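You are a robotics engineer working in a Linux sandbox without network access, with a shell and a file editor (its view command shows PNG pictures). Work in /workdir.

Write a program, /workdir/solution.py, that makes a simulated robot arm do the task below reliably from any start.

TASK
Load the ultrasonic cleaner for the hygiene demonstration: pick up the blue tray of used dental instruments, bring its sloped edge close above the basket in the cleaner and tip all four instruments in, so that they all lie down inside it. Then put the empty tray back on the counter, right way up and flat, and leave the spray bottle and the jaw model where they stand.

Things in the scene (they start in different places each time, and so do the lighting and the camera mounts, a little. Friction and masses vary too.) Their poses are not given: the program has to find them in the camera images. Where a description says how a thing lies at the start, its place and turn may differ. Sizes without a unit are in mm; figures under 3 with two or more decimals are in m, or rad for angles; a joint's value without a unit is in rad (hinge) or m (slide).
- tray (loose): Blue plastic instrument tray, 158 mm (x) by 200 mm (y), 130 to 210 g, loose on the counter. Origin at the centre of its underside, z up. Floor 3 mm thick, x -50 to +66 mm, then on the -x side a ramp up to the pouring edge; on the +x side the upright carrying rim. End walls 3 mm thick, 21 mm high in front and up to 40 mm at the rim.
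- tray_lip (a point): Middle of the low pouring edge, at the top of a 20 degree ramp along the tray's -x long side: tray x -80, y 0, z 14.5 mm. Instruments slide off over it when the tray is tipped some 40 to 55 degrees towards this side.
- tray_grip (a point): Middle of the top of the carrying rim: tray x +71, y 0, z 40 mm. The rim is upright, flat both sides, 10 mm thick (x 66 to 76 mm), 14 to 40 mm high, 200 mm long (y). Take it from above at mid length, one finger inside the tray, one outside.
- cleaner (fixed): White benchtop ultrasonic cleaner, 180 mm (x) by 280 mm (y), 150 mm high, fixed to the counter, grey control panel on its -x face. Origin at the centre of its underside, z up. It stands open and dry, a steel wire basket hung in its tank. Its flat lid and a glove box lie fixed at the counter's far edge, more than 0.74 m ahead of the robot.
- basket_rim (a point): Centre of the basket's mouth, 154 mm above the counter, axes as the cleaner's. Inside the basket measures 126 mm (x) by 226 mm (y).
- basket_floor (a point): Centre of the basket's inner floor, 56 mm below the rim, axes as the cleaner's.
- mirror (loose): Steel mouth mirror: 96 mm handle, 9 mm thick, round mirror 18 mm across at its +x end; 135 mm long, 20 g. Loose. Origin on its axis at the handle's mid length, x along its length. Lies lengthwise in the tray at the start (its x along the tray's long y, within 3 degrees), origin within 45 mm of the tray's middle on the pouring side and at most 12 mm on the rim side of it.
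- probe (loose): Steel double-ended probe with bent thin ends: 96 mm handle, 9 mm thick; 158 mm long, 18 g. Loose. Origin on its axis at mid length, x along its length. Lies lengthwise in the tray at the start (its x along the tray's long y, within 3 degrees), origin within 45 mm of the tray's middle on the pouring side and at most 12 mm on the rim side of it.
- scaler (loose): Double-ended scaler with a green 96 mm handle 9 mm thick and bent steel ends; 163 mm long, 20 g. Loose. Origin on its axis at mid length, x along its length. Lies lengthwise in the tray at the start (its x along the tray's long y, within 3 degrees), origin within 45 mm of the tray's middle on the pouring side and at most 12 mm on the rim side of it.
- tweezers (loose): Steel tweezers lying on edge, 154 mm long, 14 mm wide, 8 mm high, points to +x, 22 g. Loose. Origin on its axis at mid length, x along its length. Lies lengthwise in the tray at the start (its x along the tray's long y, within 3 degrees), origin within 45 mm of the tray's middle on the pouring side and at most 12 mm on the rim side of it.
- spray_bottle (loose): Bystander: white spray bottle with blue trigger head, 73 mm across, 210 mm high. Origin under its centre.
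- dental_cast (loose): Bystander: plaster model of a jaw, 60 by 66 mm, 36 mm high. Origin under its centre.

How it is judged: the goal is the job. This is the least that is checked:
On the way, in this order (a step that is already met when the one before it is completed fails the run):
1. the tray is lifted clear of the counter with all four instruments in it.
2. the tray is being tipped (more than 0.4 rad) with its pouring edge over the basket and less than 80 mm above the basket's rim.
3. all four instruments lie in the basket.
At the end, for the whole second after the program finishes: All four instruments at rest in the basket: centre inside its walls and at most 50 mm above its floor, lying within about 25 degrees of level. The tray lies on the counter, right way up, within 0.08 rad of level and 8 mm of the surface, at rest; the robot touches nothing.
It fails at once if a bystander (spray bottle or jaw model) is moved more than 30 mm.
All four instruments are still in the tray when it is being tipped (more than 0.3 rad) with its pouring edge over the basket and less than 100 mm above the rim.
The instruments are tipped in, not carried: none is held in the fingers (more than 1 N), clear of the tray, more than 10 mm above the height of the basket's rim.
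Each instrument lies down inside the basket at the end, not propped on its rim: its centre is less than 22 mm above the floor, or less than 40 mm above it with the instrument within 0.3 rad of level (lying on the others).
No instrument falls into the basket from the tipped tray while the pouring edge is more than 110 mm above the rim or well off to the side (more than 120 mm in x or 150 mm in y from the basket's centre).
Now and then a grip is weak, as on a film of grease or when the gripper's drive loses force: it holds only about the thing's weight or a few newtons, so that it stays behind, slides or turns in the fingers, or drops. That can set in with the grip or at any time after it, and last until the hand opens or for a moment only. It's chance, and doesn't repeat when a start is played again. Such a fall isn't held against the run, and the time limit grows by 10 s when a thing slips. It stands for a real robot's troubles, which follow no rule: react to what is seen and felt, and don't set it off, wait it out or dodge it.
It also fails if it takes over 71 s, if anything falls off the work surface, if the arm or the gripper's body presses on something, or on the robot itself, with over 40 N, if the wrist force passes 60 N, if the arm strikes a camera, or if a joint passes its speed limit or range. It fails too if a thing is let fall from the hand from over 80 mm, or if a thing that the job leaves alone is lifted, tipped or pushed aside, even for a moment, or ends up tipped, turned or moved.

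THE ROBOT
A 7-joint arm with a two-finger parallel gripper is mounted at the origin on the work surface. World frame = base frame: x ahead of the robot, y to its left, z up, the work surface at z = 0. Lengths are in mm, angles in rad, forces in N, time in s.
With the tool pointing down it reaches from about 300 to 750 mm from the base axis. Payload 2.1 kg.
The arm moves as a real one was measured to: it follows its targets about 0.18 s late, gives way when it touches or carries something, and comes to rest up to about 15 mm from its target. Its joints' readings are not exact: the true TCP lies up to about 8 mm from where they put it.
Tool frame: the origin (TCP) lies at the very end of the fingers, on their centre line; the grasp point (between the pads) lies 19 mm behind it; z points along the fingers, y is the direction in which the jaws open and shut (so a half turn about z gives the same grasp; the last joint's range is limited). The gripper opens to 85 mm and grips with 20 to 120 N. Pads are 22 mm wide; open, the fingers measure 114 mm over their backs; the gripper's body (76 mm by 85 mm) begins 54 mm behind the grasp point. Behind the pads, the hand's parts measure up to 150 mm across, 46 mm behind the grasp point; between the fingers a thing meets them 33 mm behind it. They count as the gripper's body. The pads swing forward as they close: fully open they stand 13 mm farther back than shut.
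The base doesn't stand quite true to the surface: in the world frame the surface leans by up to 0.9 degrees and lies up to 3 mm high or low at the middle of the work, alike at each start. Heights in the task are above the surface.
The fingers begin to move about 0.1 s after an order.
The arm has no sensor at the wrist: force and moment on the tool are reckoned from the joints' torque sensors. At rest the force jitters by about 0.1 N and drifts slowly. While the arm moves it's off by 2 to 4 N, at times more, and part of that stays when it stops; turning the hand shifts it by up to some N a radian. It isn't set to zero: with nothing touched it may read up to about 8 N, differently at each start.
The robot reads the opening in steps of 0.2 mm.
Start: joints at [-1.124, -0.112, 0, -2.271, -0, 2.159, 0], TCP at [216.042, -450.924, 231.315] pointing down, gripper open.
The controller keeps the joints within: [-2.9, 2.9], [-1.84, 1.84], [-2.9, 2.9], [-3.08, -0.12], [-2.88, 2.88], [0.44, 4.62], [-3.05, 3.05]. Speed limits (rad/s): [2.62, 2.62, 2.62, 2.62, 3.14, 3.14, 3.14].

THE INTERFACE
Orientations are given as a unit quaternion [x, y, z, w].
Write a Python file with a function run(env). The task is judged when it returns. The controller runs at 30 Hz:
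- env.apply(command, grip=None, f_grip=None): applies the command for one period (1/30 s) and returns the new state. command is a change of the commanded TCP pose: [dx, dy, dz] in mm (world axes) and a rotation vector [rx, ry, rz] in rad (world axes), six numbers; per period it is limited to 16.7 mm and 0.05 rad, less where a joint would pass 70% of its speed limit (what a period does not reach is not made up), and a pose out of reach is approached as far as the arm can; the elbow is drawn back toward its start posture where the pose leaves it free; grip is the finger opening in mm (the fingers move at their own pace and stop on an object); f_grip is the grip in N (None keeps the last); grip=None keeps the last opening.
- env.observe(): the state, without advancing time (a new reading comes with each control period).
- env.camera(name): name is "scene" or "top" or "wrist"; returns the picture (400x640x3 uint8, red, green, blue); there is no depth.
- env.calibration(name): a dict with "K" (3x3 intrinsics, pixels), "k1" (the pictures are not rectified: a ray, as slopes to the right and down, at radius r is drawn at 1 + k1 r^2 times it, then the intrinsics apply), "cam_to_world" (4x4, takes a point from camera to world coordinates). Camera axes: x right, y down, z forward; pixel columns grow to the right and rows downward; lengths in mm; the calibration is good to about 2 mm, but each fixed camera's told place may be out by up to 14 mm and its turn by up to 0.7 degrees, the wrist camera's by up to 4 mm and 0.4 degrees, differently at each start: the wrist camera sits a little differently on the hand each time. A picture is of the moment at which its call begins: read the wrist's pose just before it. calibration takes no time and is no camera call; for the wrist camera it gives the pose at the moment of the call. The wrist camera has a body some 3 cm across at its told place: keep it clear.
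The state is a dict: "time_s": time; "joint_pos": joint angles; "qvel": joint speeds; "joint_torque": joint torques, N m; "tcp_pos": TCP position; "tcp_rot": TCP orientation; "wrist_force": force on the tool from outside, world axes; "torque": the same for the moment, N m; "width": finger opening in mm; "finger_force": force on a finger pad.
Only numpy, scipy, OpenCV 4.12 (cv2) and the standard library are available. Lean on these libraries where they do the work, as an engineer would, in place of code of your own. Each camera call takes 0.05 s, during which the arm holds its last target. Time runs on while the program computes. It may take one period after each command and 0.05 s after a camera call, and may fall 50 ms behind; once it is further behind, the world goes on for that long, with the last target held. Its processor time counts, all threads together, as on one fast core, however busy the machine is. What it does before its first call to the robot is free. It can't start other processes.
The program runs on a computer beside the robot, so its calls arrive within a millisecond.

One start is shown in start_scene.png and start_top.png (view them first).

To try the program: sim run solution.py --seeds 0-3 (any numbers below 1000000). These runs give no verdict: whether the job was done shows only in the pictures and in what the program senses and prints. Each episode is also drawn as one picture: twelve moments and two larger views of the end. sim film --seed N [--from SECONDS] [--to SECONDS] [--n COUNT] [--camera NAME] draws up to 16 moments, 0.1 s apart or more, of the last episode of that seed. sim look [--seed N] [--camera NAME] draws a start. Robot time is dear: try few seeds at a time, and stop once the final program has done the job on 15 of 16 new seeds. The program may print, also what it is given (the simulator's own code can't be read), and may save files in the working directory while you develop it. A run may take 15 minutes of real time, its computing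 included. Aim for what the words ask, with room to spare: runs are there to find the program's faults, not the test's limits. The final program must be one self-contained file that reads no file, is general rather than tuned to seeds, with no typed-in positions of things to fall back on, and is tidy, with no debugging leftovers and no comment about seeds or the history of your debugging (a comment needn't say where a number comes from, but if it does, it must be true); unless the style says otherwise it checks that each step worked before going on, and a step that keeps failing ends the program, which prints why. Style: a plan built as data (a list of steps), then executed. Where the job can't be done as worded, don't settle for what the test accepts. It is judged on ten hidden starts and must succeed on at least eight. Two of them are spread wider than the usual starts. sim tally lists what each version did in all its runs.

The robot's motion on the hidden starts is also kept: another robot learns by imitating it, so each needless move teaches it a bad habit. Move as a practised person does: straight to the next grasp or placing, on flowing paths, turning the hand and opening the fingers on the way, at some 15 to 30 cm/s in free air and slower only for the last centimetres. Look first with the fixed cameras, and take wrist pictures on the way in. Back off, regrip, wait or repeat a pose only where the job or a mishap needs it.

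View /workdir/start_scene.png

View /workdir/start_top.png

```bash
cd /workdir; ls -la; sim --help; sim run --help; sim film --help; sim look --help; python3 -V; nproc
```

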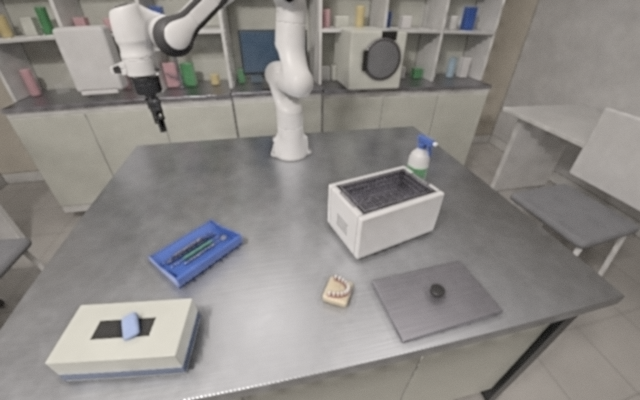

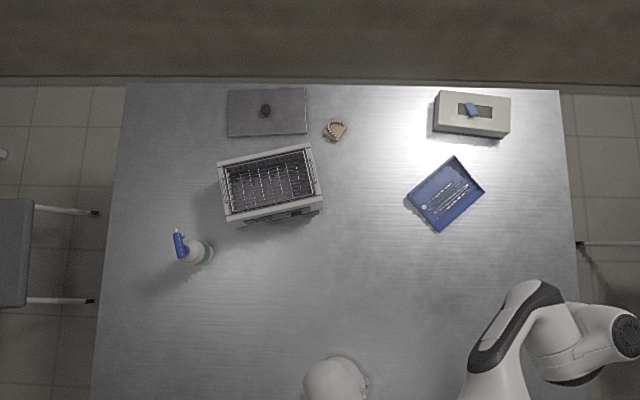

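```text
total 648
drwxr-xr-x  3 agent agent   4096 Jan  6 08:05 .
drwxr-xr-x 23 root  root    4096 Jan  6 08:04 ..
drwxr-xr-x  2 agent agent   4096 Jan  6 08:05 pics
-rw-r--r--  1 agent agent 307238 Jan  1  1970 start_scene.png
-rw-r--r--  1 agent agent 336871 Jan  1  1970 start_top.png
usage: sim [-h] {run,look,film,tally} ...

positional arguments:
  {run,look,film,tally}

options:
  -h, --help            show this help message and exit
usage: sim run [-h] [--seeds SEEDS] [--film] program

positional arguments:
  program

options:
  -h, --help     show this help message and exit
  --seeds SEEDS
  --film
usage: sim film [-h] [--seed SEED] [--from START] [--to STOP] [--n N]
                [--camera CAMERA]

options:
  -h, --help       show this help message and exit
  --seed SEED
  --from START
  --to STOP
  --n N
  --camera CAMERA
usage: sim look [-h] [--seed SEED] [--camera CAMERA]

options:
  -h, --help       show this help message and exit
  --seed SEED
  --camera CAMERA
Python 3.13.15
4
```

```bash
cd /workdir; for s in 0 1 2 3; do sim look --seed $s; done; sim look --seed 0 --camera wrist; ls -la pics; sim tally; python3 -c "import scipy,cv2,numpy;print(scipy.__version__,numpy.__version__)"; pip list 2>/dev/null
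```

```text
picture: /workdir/pics/look_1.png
picture: /workdir/pics/look_2.png
picture: /workdir/pics/look_3.png
picture: /workdir/pics/look_4.png
picture: /workdir/pics/look_5.png
total 1524
drwxr-xr-x 2 agent agent   4096 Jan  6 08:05 .
drwxr-xr-x 3 agent agent   4096 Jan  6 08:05 ..
-rw-r--r-- 1 agent agent 309764 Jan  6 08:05 look_1.png
-rw-r--r-- 1 agent agent 311866 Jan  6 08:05 look_2.png
-rw-r--r-- 1 agent agent 310084 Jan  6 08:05 look_3.png
-rw-r--r-- 1 agent agent 304915 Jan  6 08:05 look_4.png
-rw-r--r-- 1 agent agent 303301 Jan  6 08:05 look_5.png
no runs yet
1.16.1 2.3.5
```

```bash
cd /workdir; mkdir -p data dev; cat > dev/cap.py <<'E'
import numpy as np, cv2, pickle, glob
def run(env):
    n=len(glob.glob('/workdir/data/cap_*.pkl'))
    import time
    s=env.observe()
    d={'state':s}
    for c in ('scene','top','wrist'):
        d[c]=(env.camera(c),env.calibration(c))
    np.set_printoptions(precision=4,suppress=True,linewidth=150)
    print(s)
    for c in ('scene','top','wrist'): print(c,d[c][1])
    pickle.dump(d,open('/workdir/data/cap_%d.pkl'%time.time_ns(),'wb'))
E
sim run dev/cap.py --seeds 0-1; ls data pics
```

View /workdir/pics/look_5.png

```text
seed 0: ran (1.45 s)
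  peaks (forces smoothed over 0.04 s; joint_speed as a share of its limit): {'wrist_N': 0.08, 'joint_speed': 0.0}
  printed:
    {'time_s': 0.0, 'joint_pos': array([-1.124 , -0.1129,  0.    , -2.2703, -0.    ,  2.1591,  0.    ]), 'qvel': array([-0.002 , -0.0002, -0.0014, -0.0004,  0.0009,  0.0025, -0.0001]), 'joint_torque': array([ -1.8396, -29.1622,  -1.9034,  25.7125,   0.2675,   3.3056,   0.2663]), 'tcp_pos': array([ 216.1887, -451.2287,  232.2155]), 'tcp_rot': array([ 0.8462, -0.5329,  0.0007,  0.0005]), 'wrist_force': array([ 2.6104,  3.0701, -5.0183]), 'torque': array([ 0.4753, -0.1997,  0.124 ]), 'finger_force': 0.0, 'width': 85.432}
    scene {'K': array([[278.7358,   0.    , 322.482 ],
           [  0.    , 278.7358, 197.0834],
           [  0.    ,   0.    ,   1.    ]]), 'k1': -0.042045044542319096, 'cam_to_world': array([[   0.248 ,    0.5488,   -0.7984, 1186.0223],
           [   0.9687,   -0.1335,    0.2091, -122.2009],
           [   0.0082,   -0.8253,   -0.5647,  586.5982],
           [   0.    ,    0.    ,    0.    ,    1.    ]])}
    top {'K': array([[392.2669,   0.    , 317.5216],
           [  0.    , 392.2669, 196.4687],
           [  0.    ,   0.    ,   1.    ]]), 'k1': -0.04324275091682627, 'cam_to_world': array([[  -0.0317,   -0.9803,    0.1951,  310.557 ],
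           [  -0.9995,    0.0317,   -0.0031,   42.387 ],
           [  -0.0031,   -0.1951,   -0.9808, 1233.5935],
           [   0.    ,    0.    ,    0.    ,    1.    ]])}
    wrist {'K': array([[349.3447,   0.    , 312.3616],
           [  0.    , 349.3447, 196.5038],
           [  0.    ,   0.    ,   1.    ]]), 'k1': -0.017744953247644614, 'cam_to_world': array([[   0.9016,    0.41  ,    0.138 ,  173.6659],
           [   0.4326,   -0.8538,   -0.2895, -381.1058],
           [  -0.0008,    0.3207,   -0.9472,  373.8962],
           [   0.    ,    0.    ,    0.    ,    1.    ]])}
seed 1: ran (1.45 s)
  peaks (forces smoothed over 0.04 s; joint_speed as a share of its limit): {'wrist_N': 0.08, 'joint_speed': 0.0}
  printed:
    {'time_s': 0.0, 'joint_pos': array([-1.124 , -0.1129,  0.    , -2.2703,  0.    ,  2.1591, -0.    ]), 'qvel': array([-0.0017,  0.0005,  0.0021,  0.0012,  0.0011,  0.0011,  0.0004]), 'joint_torque': array([  1.153 , -27.3699,   1.073 ,  22.3283,   0.7334,   2.0542,   0.0843]), 'tcp_pos': array([ 216.1887, -451.2291,  232.2143]), 'tcp_rot': array([ 0.8462, -0.5329,  0.0007,  0.0005]), 'wrist_force': array([-0.0807, -4.315 , -1.3315]), 'torque': array([-0.0018,  0.0108, -0.0538]), 'finger_force': 0.0, 'width': 85.432}
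    scene {'K': array([[278.7358,   0.    , 322.482 ],
           [  0.    , 278.7358, 197.0834],
           [  0.    ,   0.    ,   1.    ]]), 'k1': -0.042045044542319096, 'cam_to_world': array([[   0.2822,    0.5169,   -0.8082, 1192.0055],
           [   0.9593,   -0.1425,    0.2438, -141.2553],
           [   0.0108,   -0.8441,   -0.5361,  540.5165],
           [   0.    ,    0.    ,    0.    ,    1.    ]])}
    top {'K': array([[392.2669,   0.    , 317.5216],
           [  0.    , 392.2669, 196.4687],
           [  0.    ,   0.    ,   1.    ]]), 'k1': -0.04324275091682627, 'cam_to_world': array([[  -0.0404,   -0.9782,    0.2037,  283.2439],
           [  -0.9991,    0.0426,    0.0064,   55.9721],
           [  -0.015 ,   -0.2033,   -0.979 , 1248.4687],
           [   0.    ,    0.    ,    0.    ,    1.    ]])}
    wrist {'K': array([[349.3447,   0.    , 312.3616],
           [  0.    , 349.3447, 196.5038],
           [  0.    ,   0.    ,   1.    ]]), 'k1': -0.017744953247644614, 'cam_to_world': array([[   0.9016,    0.41  ,    0.138 ,  173.6629],
           [   0.4326,   -0.8538,   -0.2895, -381.1073],
           [  -0.0008,    0.3207,   -0.9472,  373.8907],
           [   0.    ,    0.    ,    0.    ,    1.    ]])}
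2 run
data:
cap_1799222754149533389.pkl
cap_1799222754236205987.pkl

pics:
look_1.png
look_2.png
look_3.png
look_4.png
look_5.png
```

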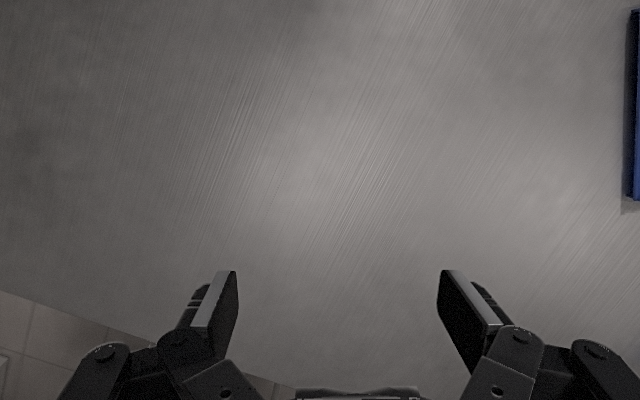

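```bash
cd /workdir; sed -i '/print(/d;/printopt/d' dev/cap.py; sim run dev/cap.py --seeds 2-19 | grep -c ran; cat > dev/mont.py <<'E'
import pickle,glob,cv2,numpy as np
F=sorted(glob.glob('data/cap_*.pkl'))
D=[pickle.load(open(f,'rb')) for f in F]
for c in('top','scene'):
    ims=[d[c][0][:,:,::-1] for d in D]
    if c=='top': ims=[i[40:340,80:600] for i in ims]
    else: ims=[i[80:380,60:580] for i in ims]
    ims=[cv2.putText(i.copy(),str(k),(5,20),0,.7,(0,255,255),2) for k,i in enumerate(ims)]
    cv2.imwrite(f'pics/m_{c}.png',np.vstack([np.hstack(ims[i:i+4]) for i in range(0,20,4)]))
E
python3 dev/mont.py
```

View /workdir/pics/m_top.png

View /workdir/pics/m_scene.png

```text
18
```

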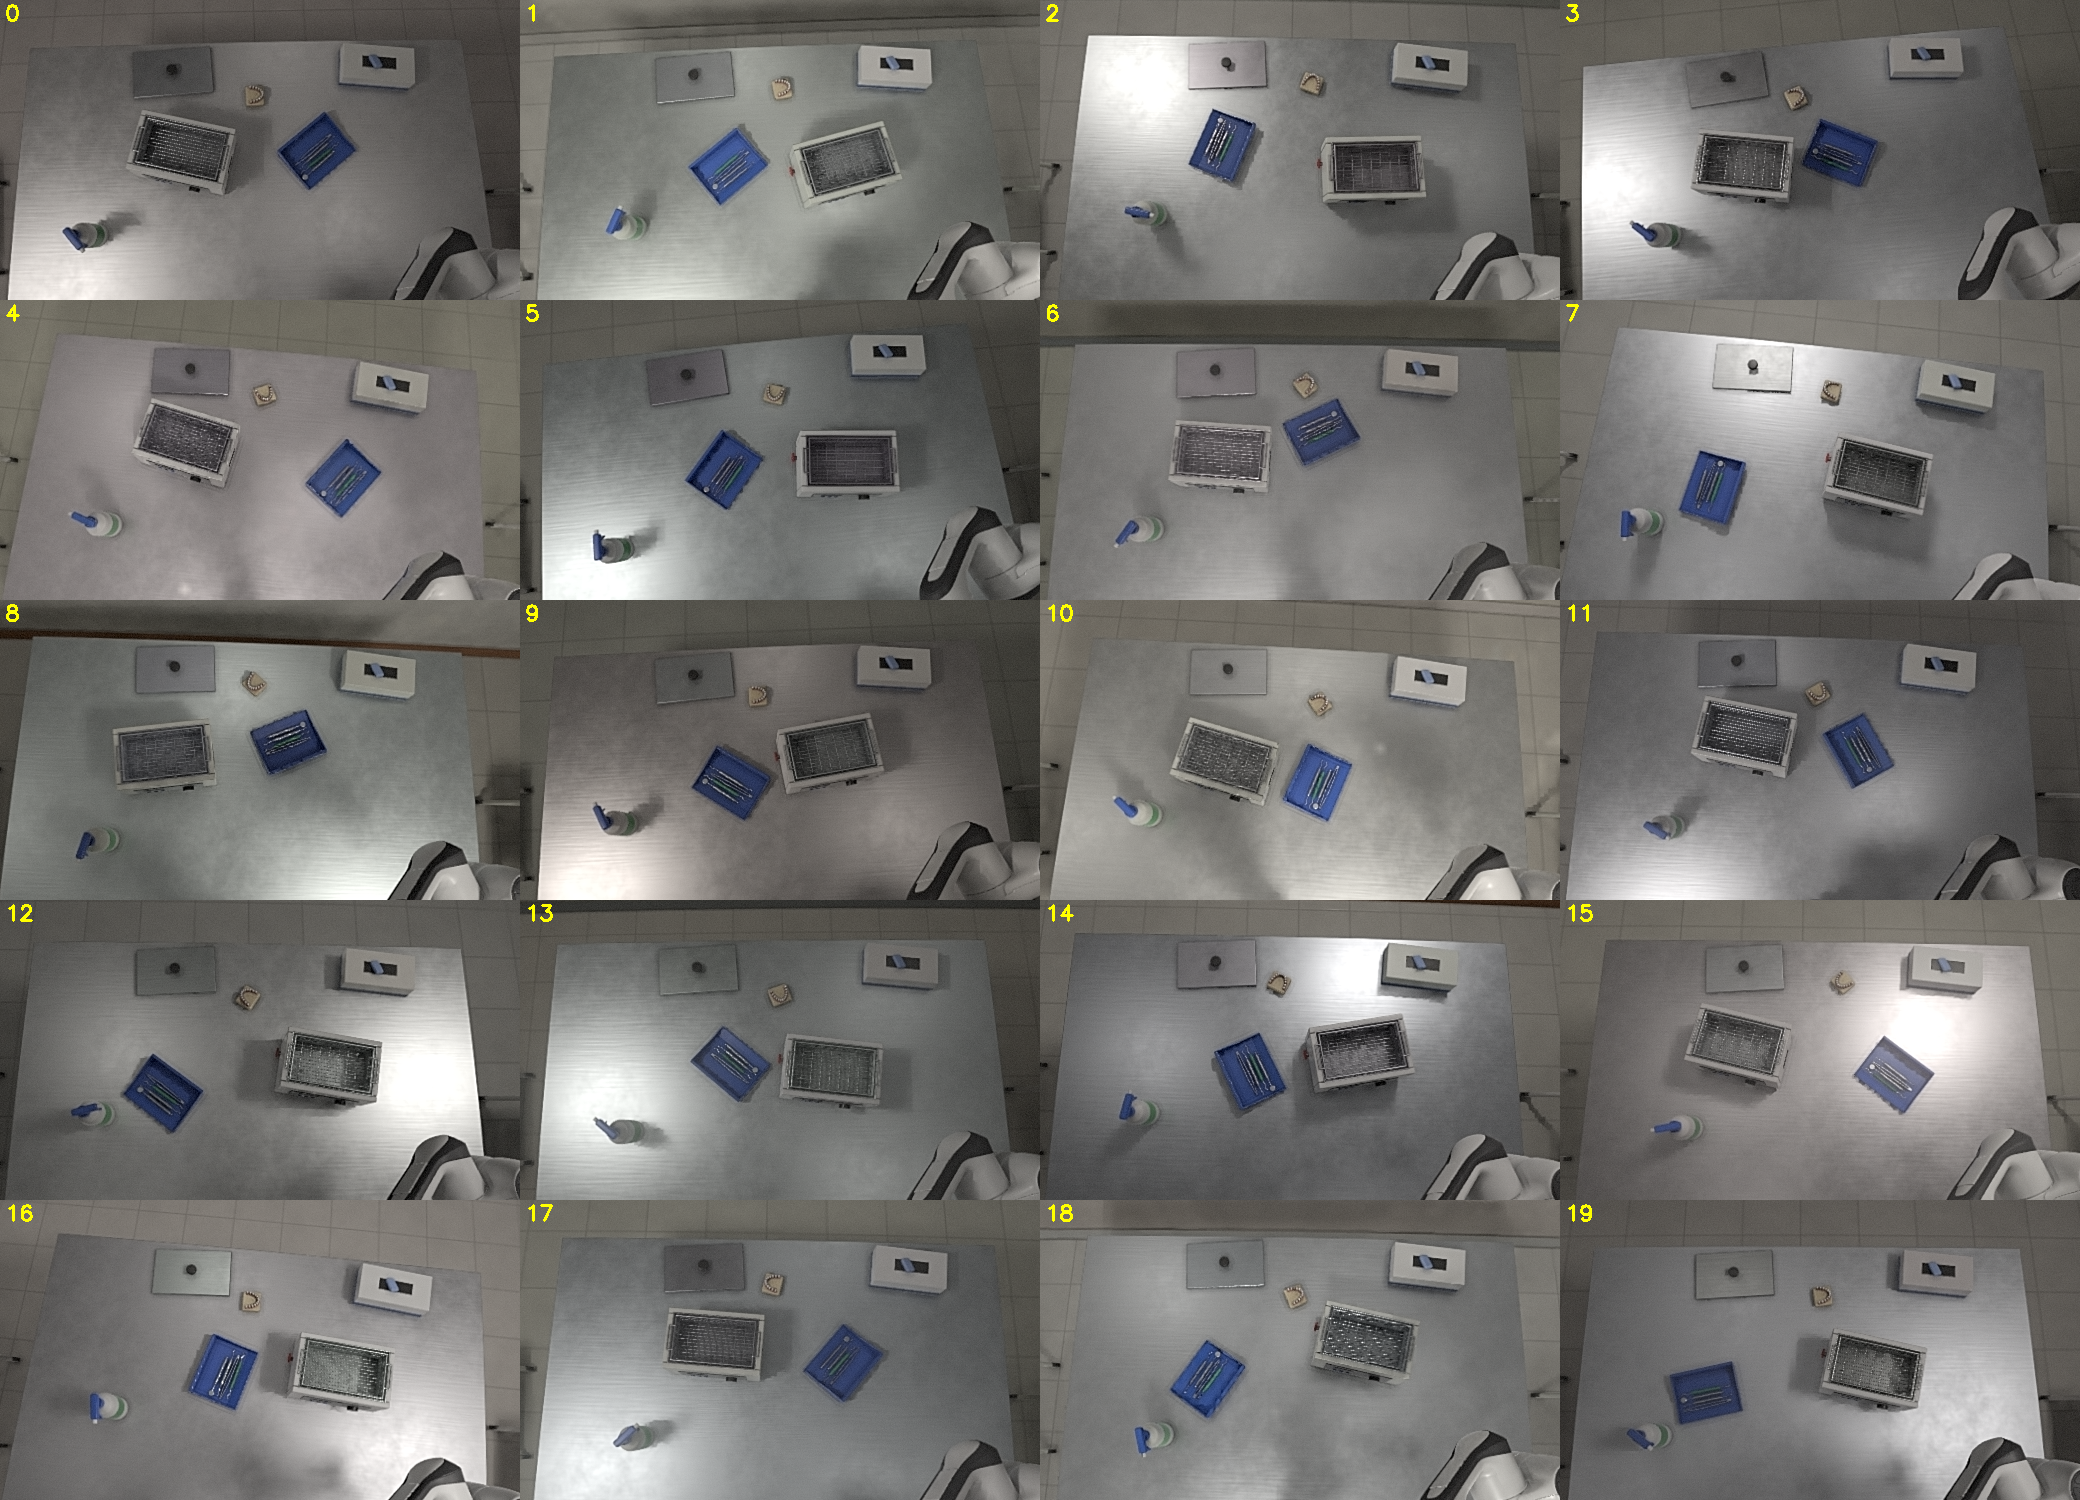

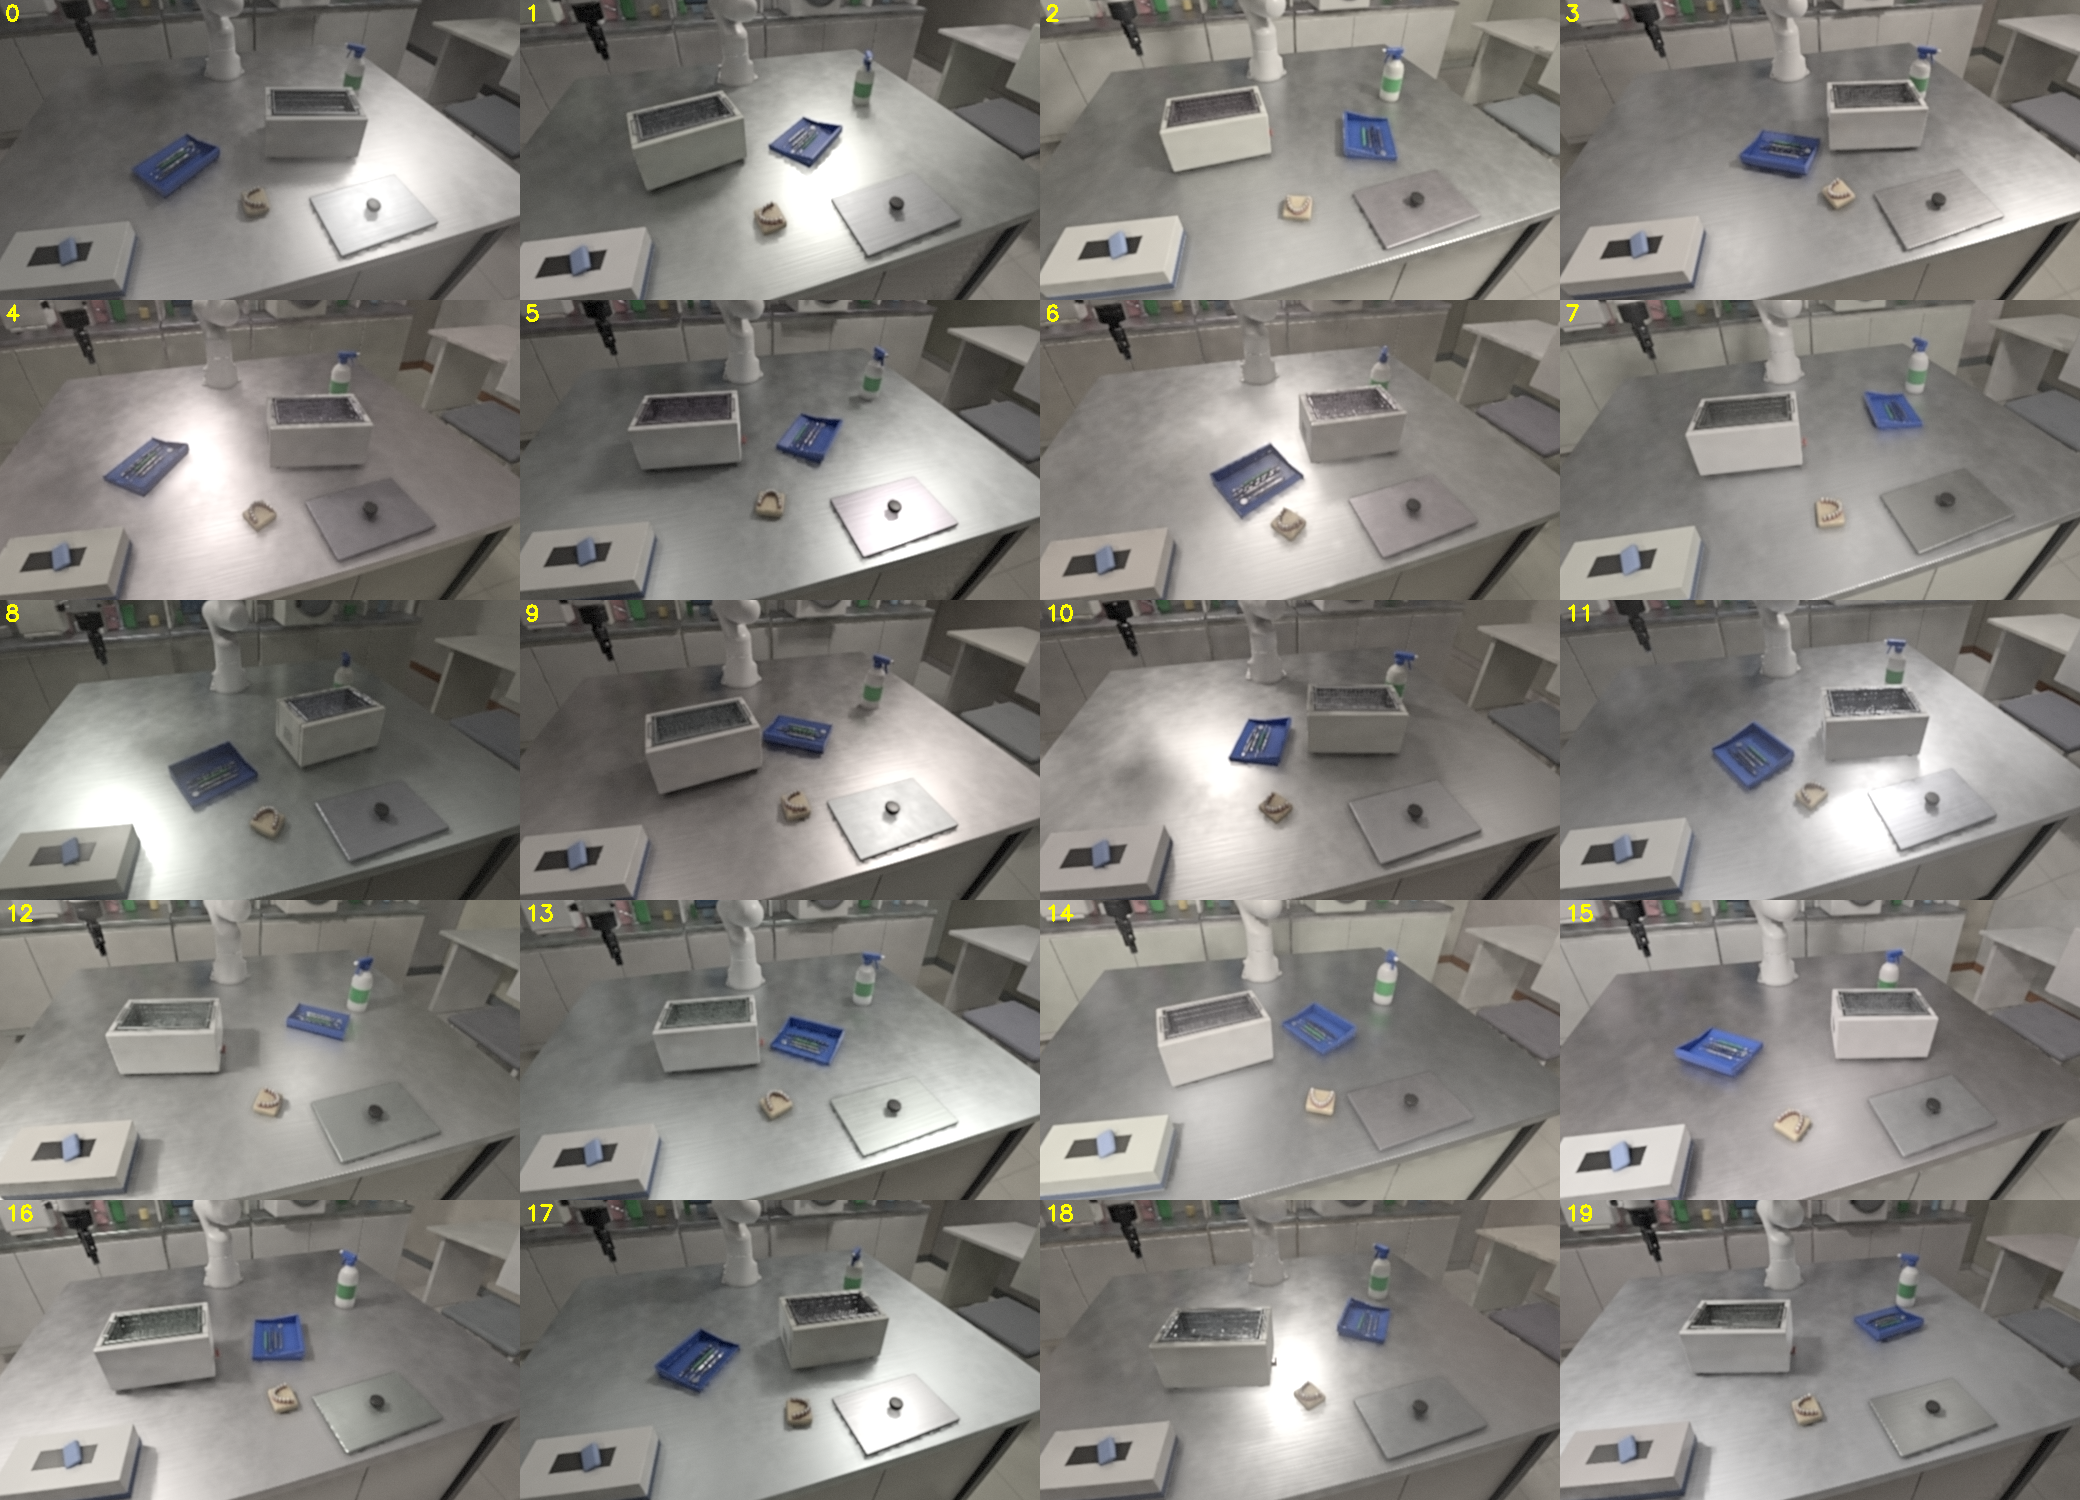

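```bash
cd /workdir; cat > dev/z.py <<'E'
import pickle,glob,cv2,numpy as np
F=sorted(glob.glob('data/cap_*.pkl'))
D=[pickle.load(open(f,'rb')) for f in F]
a=[cv2.resize(D[k]['top'][0][120:270,180:480,::-1],None,fx=3.3,fy=3.3,interpolation=cv2.INTER_CUBIC) for k in (0,9,10)]
b=[cv2.resize(D[k]['scene'][0][150:300,160:460,::-1],None,fx=3.3,fy=3.3,interpolation=cv2.INTER_CUBIC) for k in (0,9,10)]
cv2.imwrite('pics/z.png',np.hstack([np.vstack(a),np.vstack(b)]))
from scipy.spatial.transform import Rotation as R
np.set_printoptions(precision=3,suppress=True)
for d in D[:3]:
    s=d['state'];T=np.eye(4);T[:3,:3]=R.from_quat(s['tcp_rot']).as_matrix();T[:3,3]=s['tcp_pos']
    print(np.linalg.inv(T)@d['wrist'][1]['cam_to_world'])
print(T)
E
python3 dev/z.py
```

View /workdir/pics/z.png

```text
[[  -0.001    0.948    0.319  -81.361]
 [  -1.      -0.001    0.001    8.05 ]
 [   0.001   -0.319    0.948 -141.825]
 [   0.       0.       0.       1.   ]]
[[  -0.001    0.948    0.319  -81.362]
 [  -1.      -0.001    0.001    8.053]
 [   0.001   -0.319    0.948 -141.821]
 [   0.       0.       0.       1.   ]]
[[  -0.001    0.948    0.319  -81.364]
 [  -1.      -0.001    0.001    8.051]
 [   0.001   -0.319    0.948 -141.822]
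 [   0.       0.       0.       1.   ]]
[[   0.432   -0.902    0.001  216.189]
 [  -0.902   -0.432   -0.002 -451.229]
 [   0.002   -0.      -1.     232.215]
 [   0.       0.       0.       1.   ]]
```

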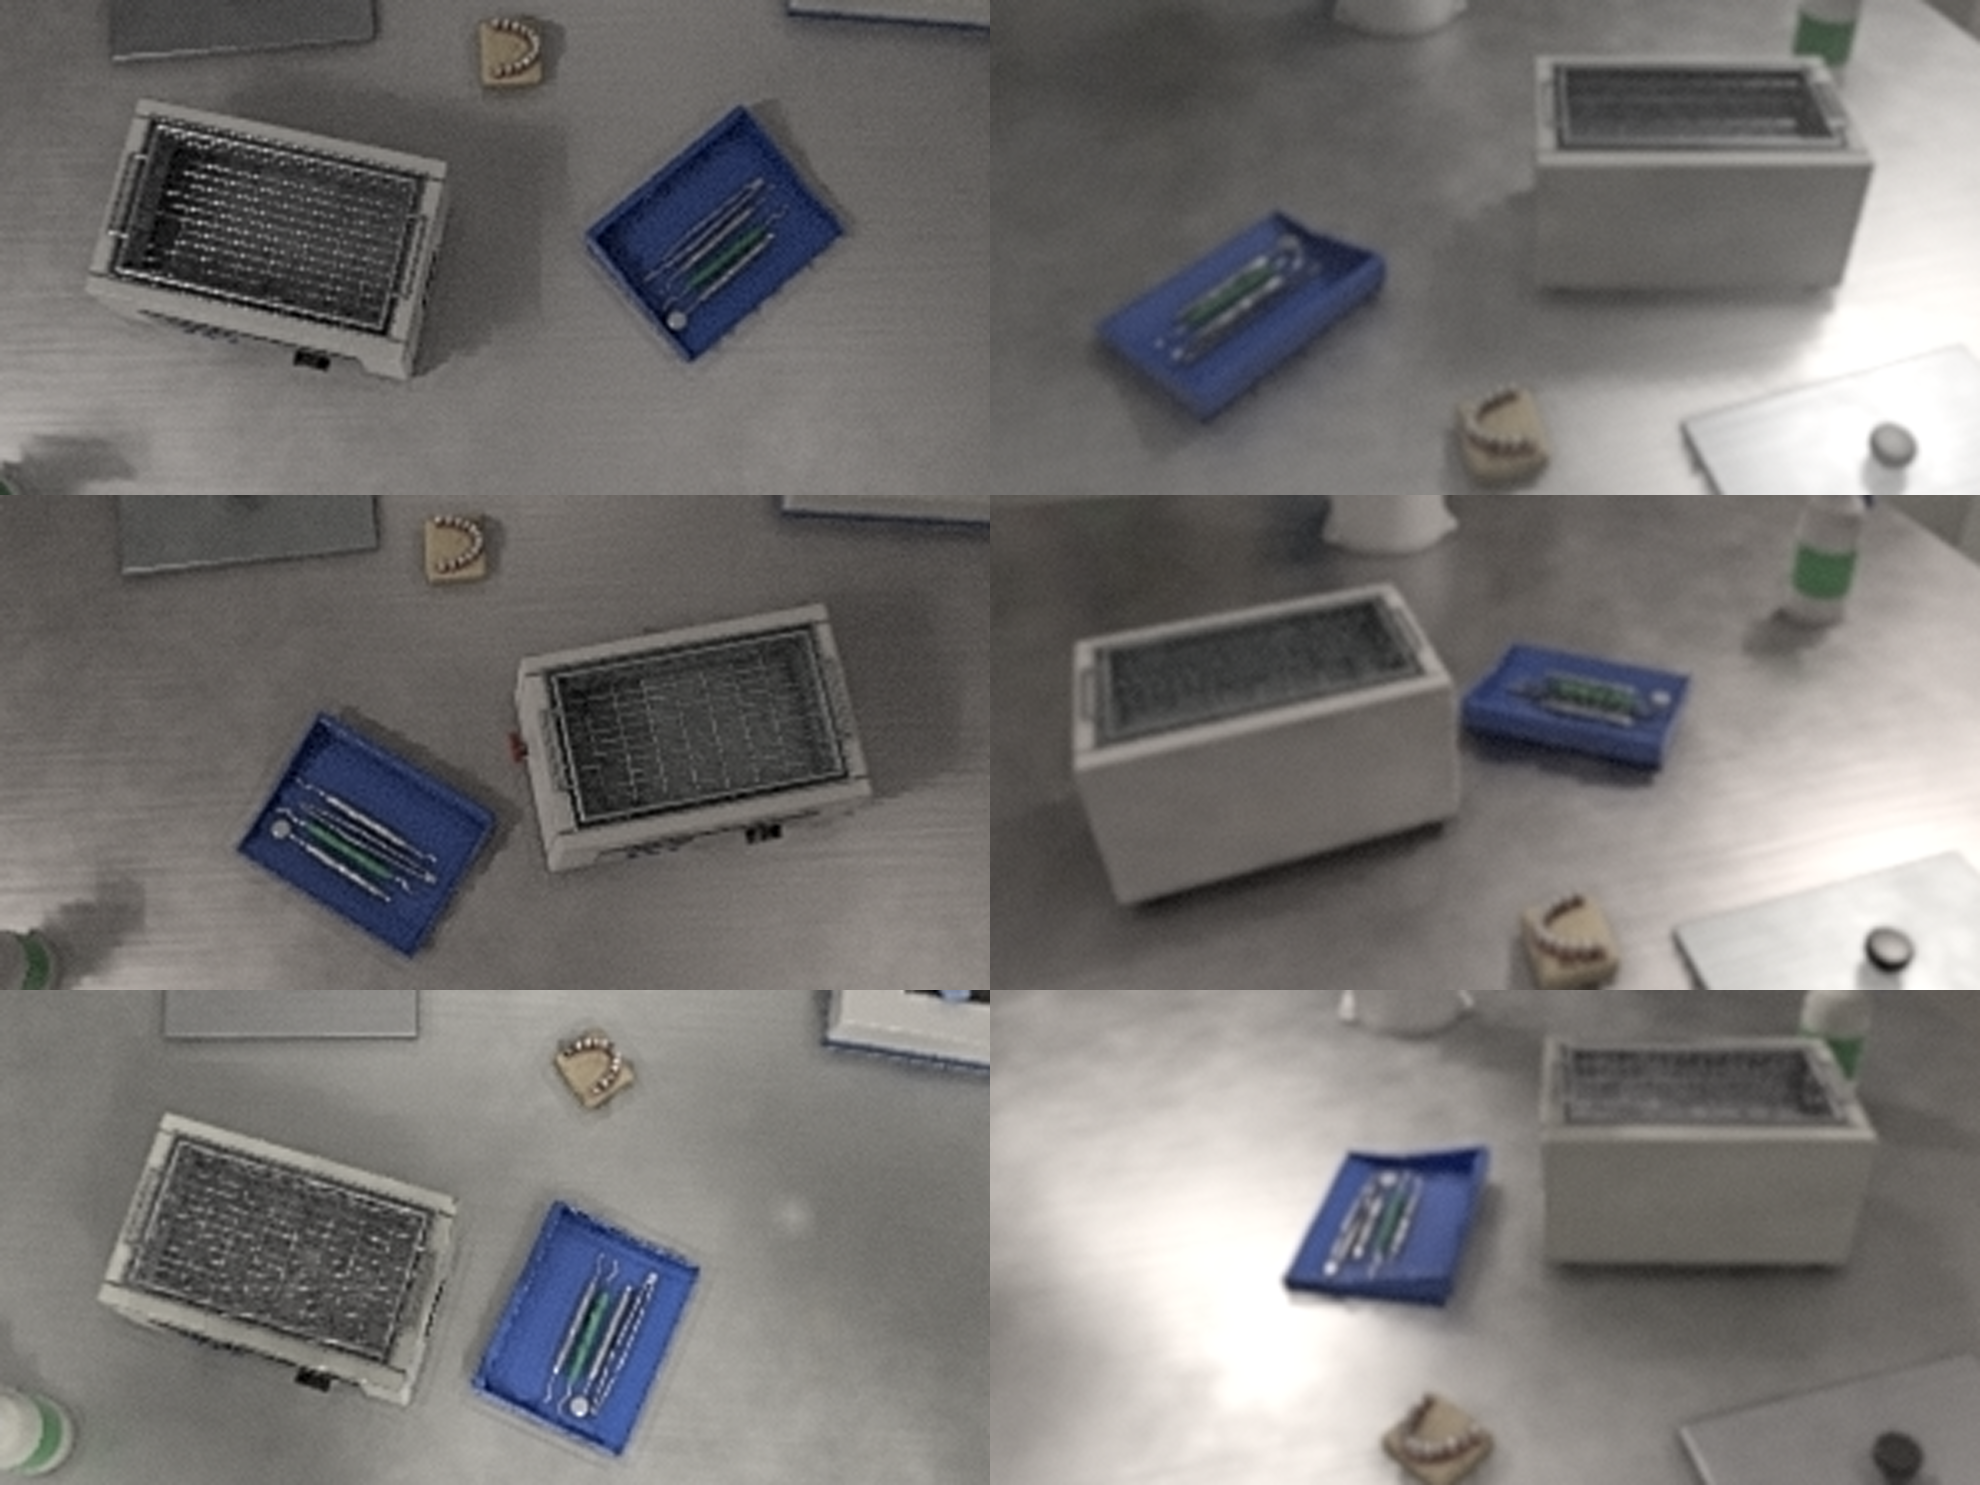

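```bash
cd /workdir; cat > dev/p1.py <<'E'
import pickle,glob,cv2,numpy as np,time
from scipy.spatial.transform import Rotation as R
F=sorted(glob.glob('data/cap_*.pkl'))
D=[pickle.load(open(f,'rb')) for f in F]
def proj(cal,P):
    T=cal['cam_to_world'];c=(P-T[:3,3])@T[:3,:3];x=c[...,:2]/c[...,2:]
    x=x*(1+cal['k1']*(x*x).sum(-1,keepdims=True));K=cal['K']
    return x*K[0,0]+K[:2,2]
def rect(img,cal,z,res,x0=150,x1=900,y0=-650,y1=650):
    X,Y=np.meshgrid(np.arange(x0,x1,res),np.arange(y0,y1,res),indexing='ij')
    uv=proj(cal,np.dstack([X,Y,np.full(X.shape,z)])).astype(np.float32)
    return cv2.remap(img,uv,None,cv2.INTER_LINEAR,borderMode=cv2.BORDER_REPLICATE),X,Y
out=[]
for k,d in enumerate(D):
    img,cal=d['top'];t=time.time()
    f=img.astype(np.float32);bl=(f[...,2]-f[...,0])/(f[...,2]+f[...,0]+20)
    b,X,Y=rect(bl,cal,20,3.)
    cs,_=cv2.findContours((b>.15).astype(np.uint8),0,1);c=max(cs,key=cv2.contourArea)[:,0]
    r=cv2.minAreaRect(np.c_[X[c[:,1],c[:,0]],Y[c[:,1],c[:,0]]].astype(np.float32))
    g=np.log(cv2.cvtColor(img,cv2.COLOR_RGB2GRAY).astype(np.float32)+10)
    tex=np.abs(g-cv2.GaussianBlur(g,(0,0),1.5))
    G,X,Y=rect(cv2.GaussianBlur(g,(0,0),.8),cal,150,5.);Tx,_,_=rect(cv2.GaussianBlur(tex,(0,0),1),cal,150,5.)
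    u,v=np.meshgrid(*[np.arange(-35,36)*5.]*2,indexing='ij');best=[]
    for a in np.radians(np.arange(-90,90,5)):
        x=u*np.cos(a)+v*np.sin(a);y=-u*np.sin(a)+v*np.cos(a)
        e=np.maximum(abs(x)-90,abs(y)-140)
        ring=((e<0)&(e>-15)).astype(np.float32);inn=((e<-20)&(e>-40)).astype(np.float32);al=(e<-25).astype(np.float32)
        S=cv2.filter2D(G,-1,ring/ring.sum()-inn/inn.sum())*cv2.filter2D(Tx,-1,al/al.sum())
        i=np.unravel_index(S.argmax(),S.shape);best.append((S[i],X[i],Y[i],a,S))
    s,x,y,a,S=max(best,key=lambda b:b[0])
    M=np.max([b[4] for b in best],0);M[np.hypot(X-x,Y-y)<150]=0
    print(k,np.round(r[0]),np.round(r[1]),round(r[2]),'| cleaner %.3f (%.3f)'%(s,M.max()),x,y,round(np.degrees(a)),round(time.time()-t,3))
    out.append(np.clip(bl*500,0,255)[60:280,100:540])
cv2.imwrite('pics/z.png',np.vstack([np.hstack(out[i:i+4]) for i in range(0,20,4)]))
E
python3 dev/p1.py
```

View /workdir/pics/z.png

```text
0 [ 566. -213.] [160. 206.] 38 | cleaner 0.128 (0.062) 555.0 200.0 -15 0.292
1 [515. 160.] [164. 201.] 38 | cleaner 0.060 (0.032) 485.0 -185.0 15 0.265
2 [564. 240.] [154. 201.] 69 | cleaner 0.080 (0.077) 480.0 -215.0 0 0.287
3 [557. -97.] [204. 169.] 62 | cleaner 0.079 (0.056) 530.0 205.0 -10 0.271
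4 [ 504. -280.] [153. 202.] 51 | cleaner 0.088 (0.035) 555.0 215.0 -15 0.269
5 [510. 150.] [166. 202.] 49 | cleaner 0.084 (0.061) 470.0 -210.0 -5 0.256
6 [ 635. -102.] [150. 204.] 27 | cleaner 0.048 (0.031) 530.0 200.0 -5 0.286
7 [420. 317.] [158. 202.] 81 | cleaner 0.094 (0.047) 500.0 -170.0 -5 0.251
8 [ 601. -136.] [156. 203.] 25 | cleaner 0.080 (0.060) 560.0 -90.0 25 0.272
9 [486. 139.] [201. 160.] 56 | cleaner 0.070 (0.062) 545.0 -155.0 10 0.281
10 [460. -69.] [159. 202.] 69 | cleaner 0.055 (0.032) 495.0 215.0 -15 0.271
11 [ 548. -155.] [199. 153.] 30 | cleaner 0.112 (0.040) 565.0 195.0 -10 0.252
12 [430. 281.] [203. 158.] 54 | cleaner 0.081 (0.080) 400.0 240.0 -35 0.269
13 [530. 145.] [201. 156.] 49 | cleaner 0.042 (0.038) 490.0 -150.0 -5 0.259
14 [477. 138.] [205. 160.] 27 | cleaner 0.099 (0.054) 530.0 -185.0 10 0.272
15 [ 431. -199.] [186.  38.] 58 | cleaner 0.043 (0.023) 550.0 240.0 -15 0.262
16 [500.  94.] [163. 204.] 74 | cleaner 0.054 (0.053) 515.0 -260.0 -5 0.257
17 [ 510. -194.] [160. 205.] 50 | cleaner 0.063 (0.023) 545.0 205.0 -5 0.255
18 [450. 289.] [160. 201.] 56 | cleaner 0.069 (0.035) 555.0 -190.0 -10 0.248
19 [447. 338.] [160. 200.] 13 | cleaner 0.082 (0.057) 510.0 -170.0 -10 0.27
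[ WARN:0@6.049] global loadsave.cpp:1063 imwrite_ Unsupported depth image for selected encoder is fallbacked to CV_8U.
```

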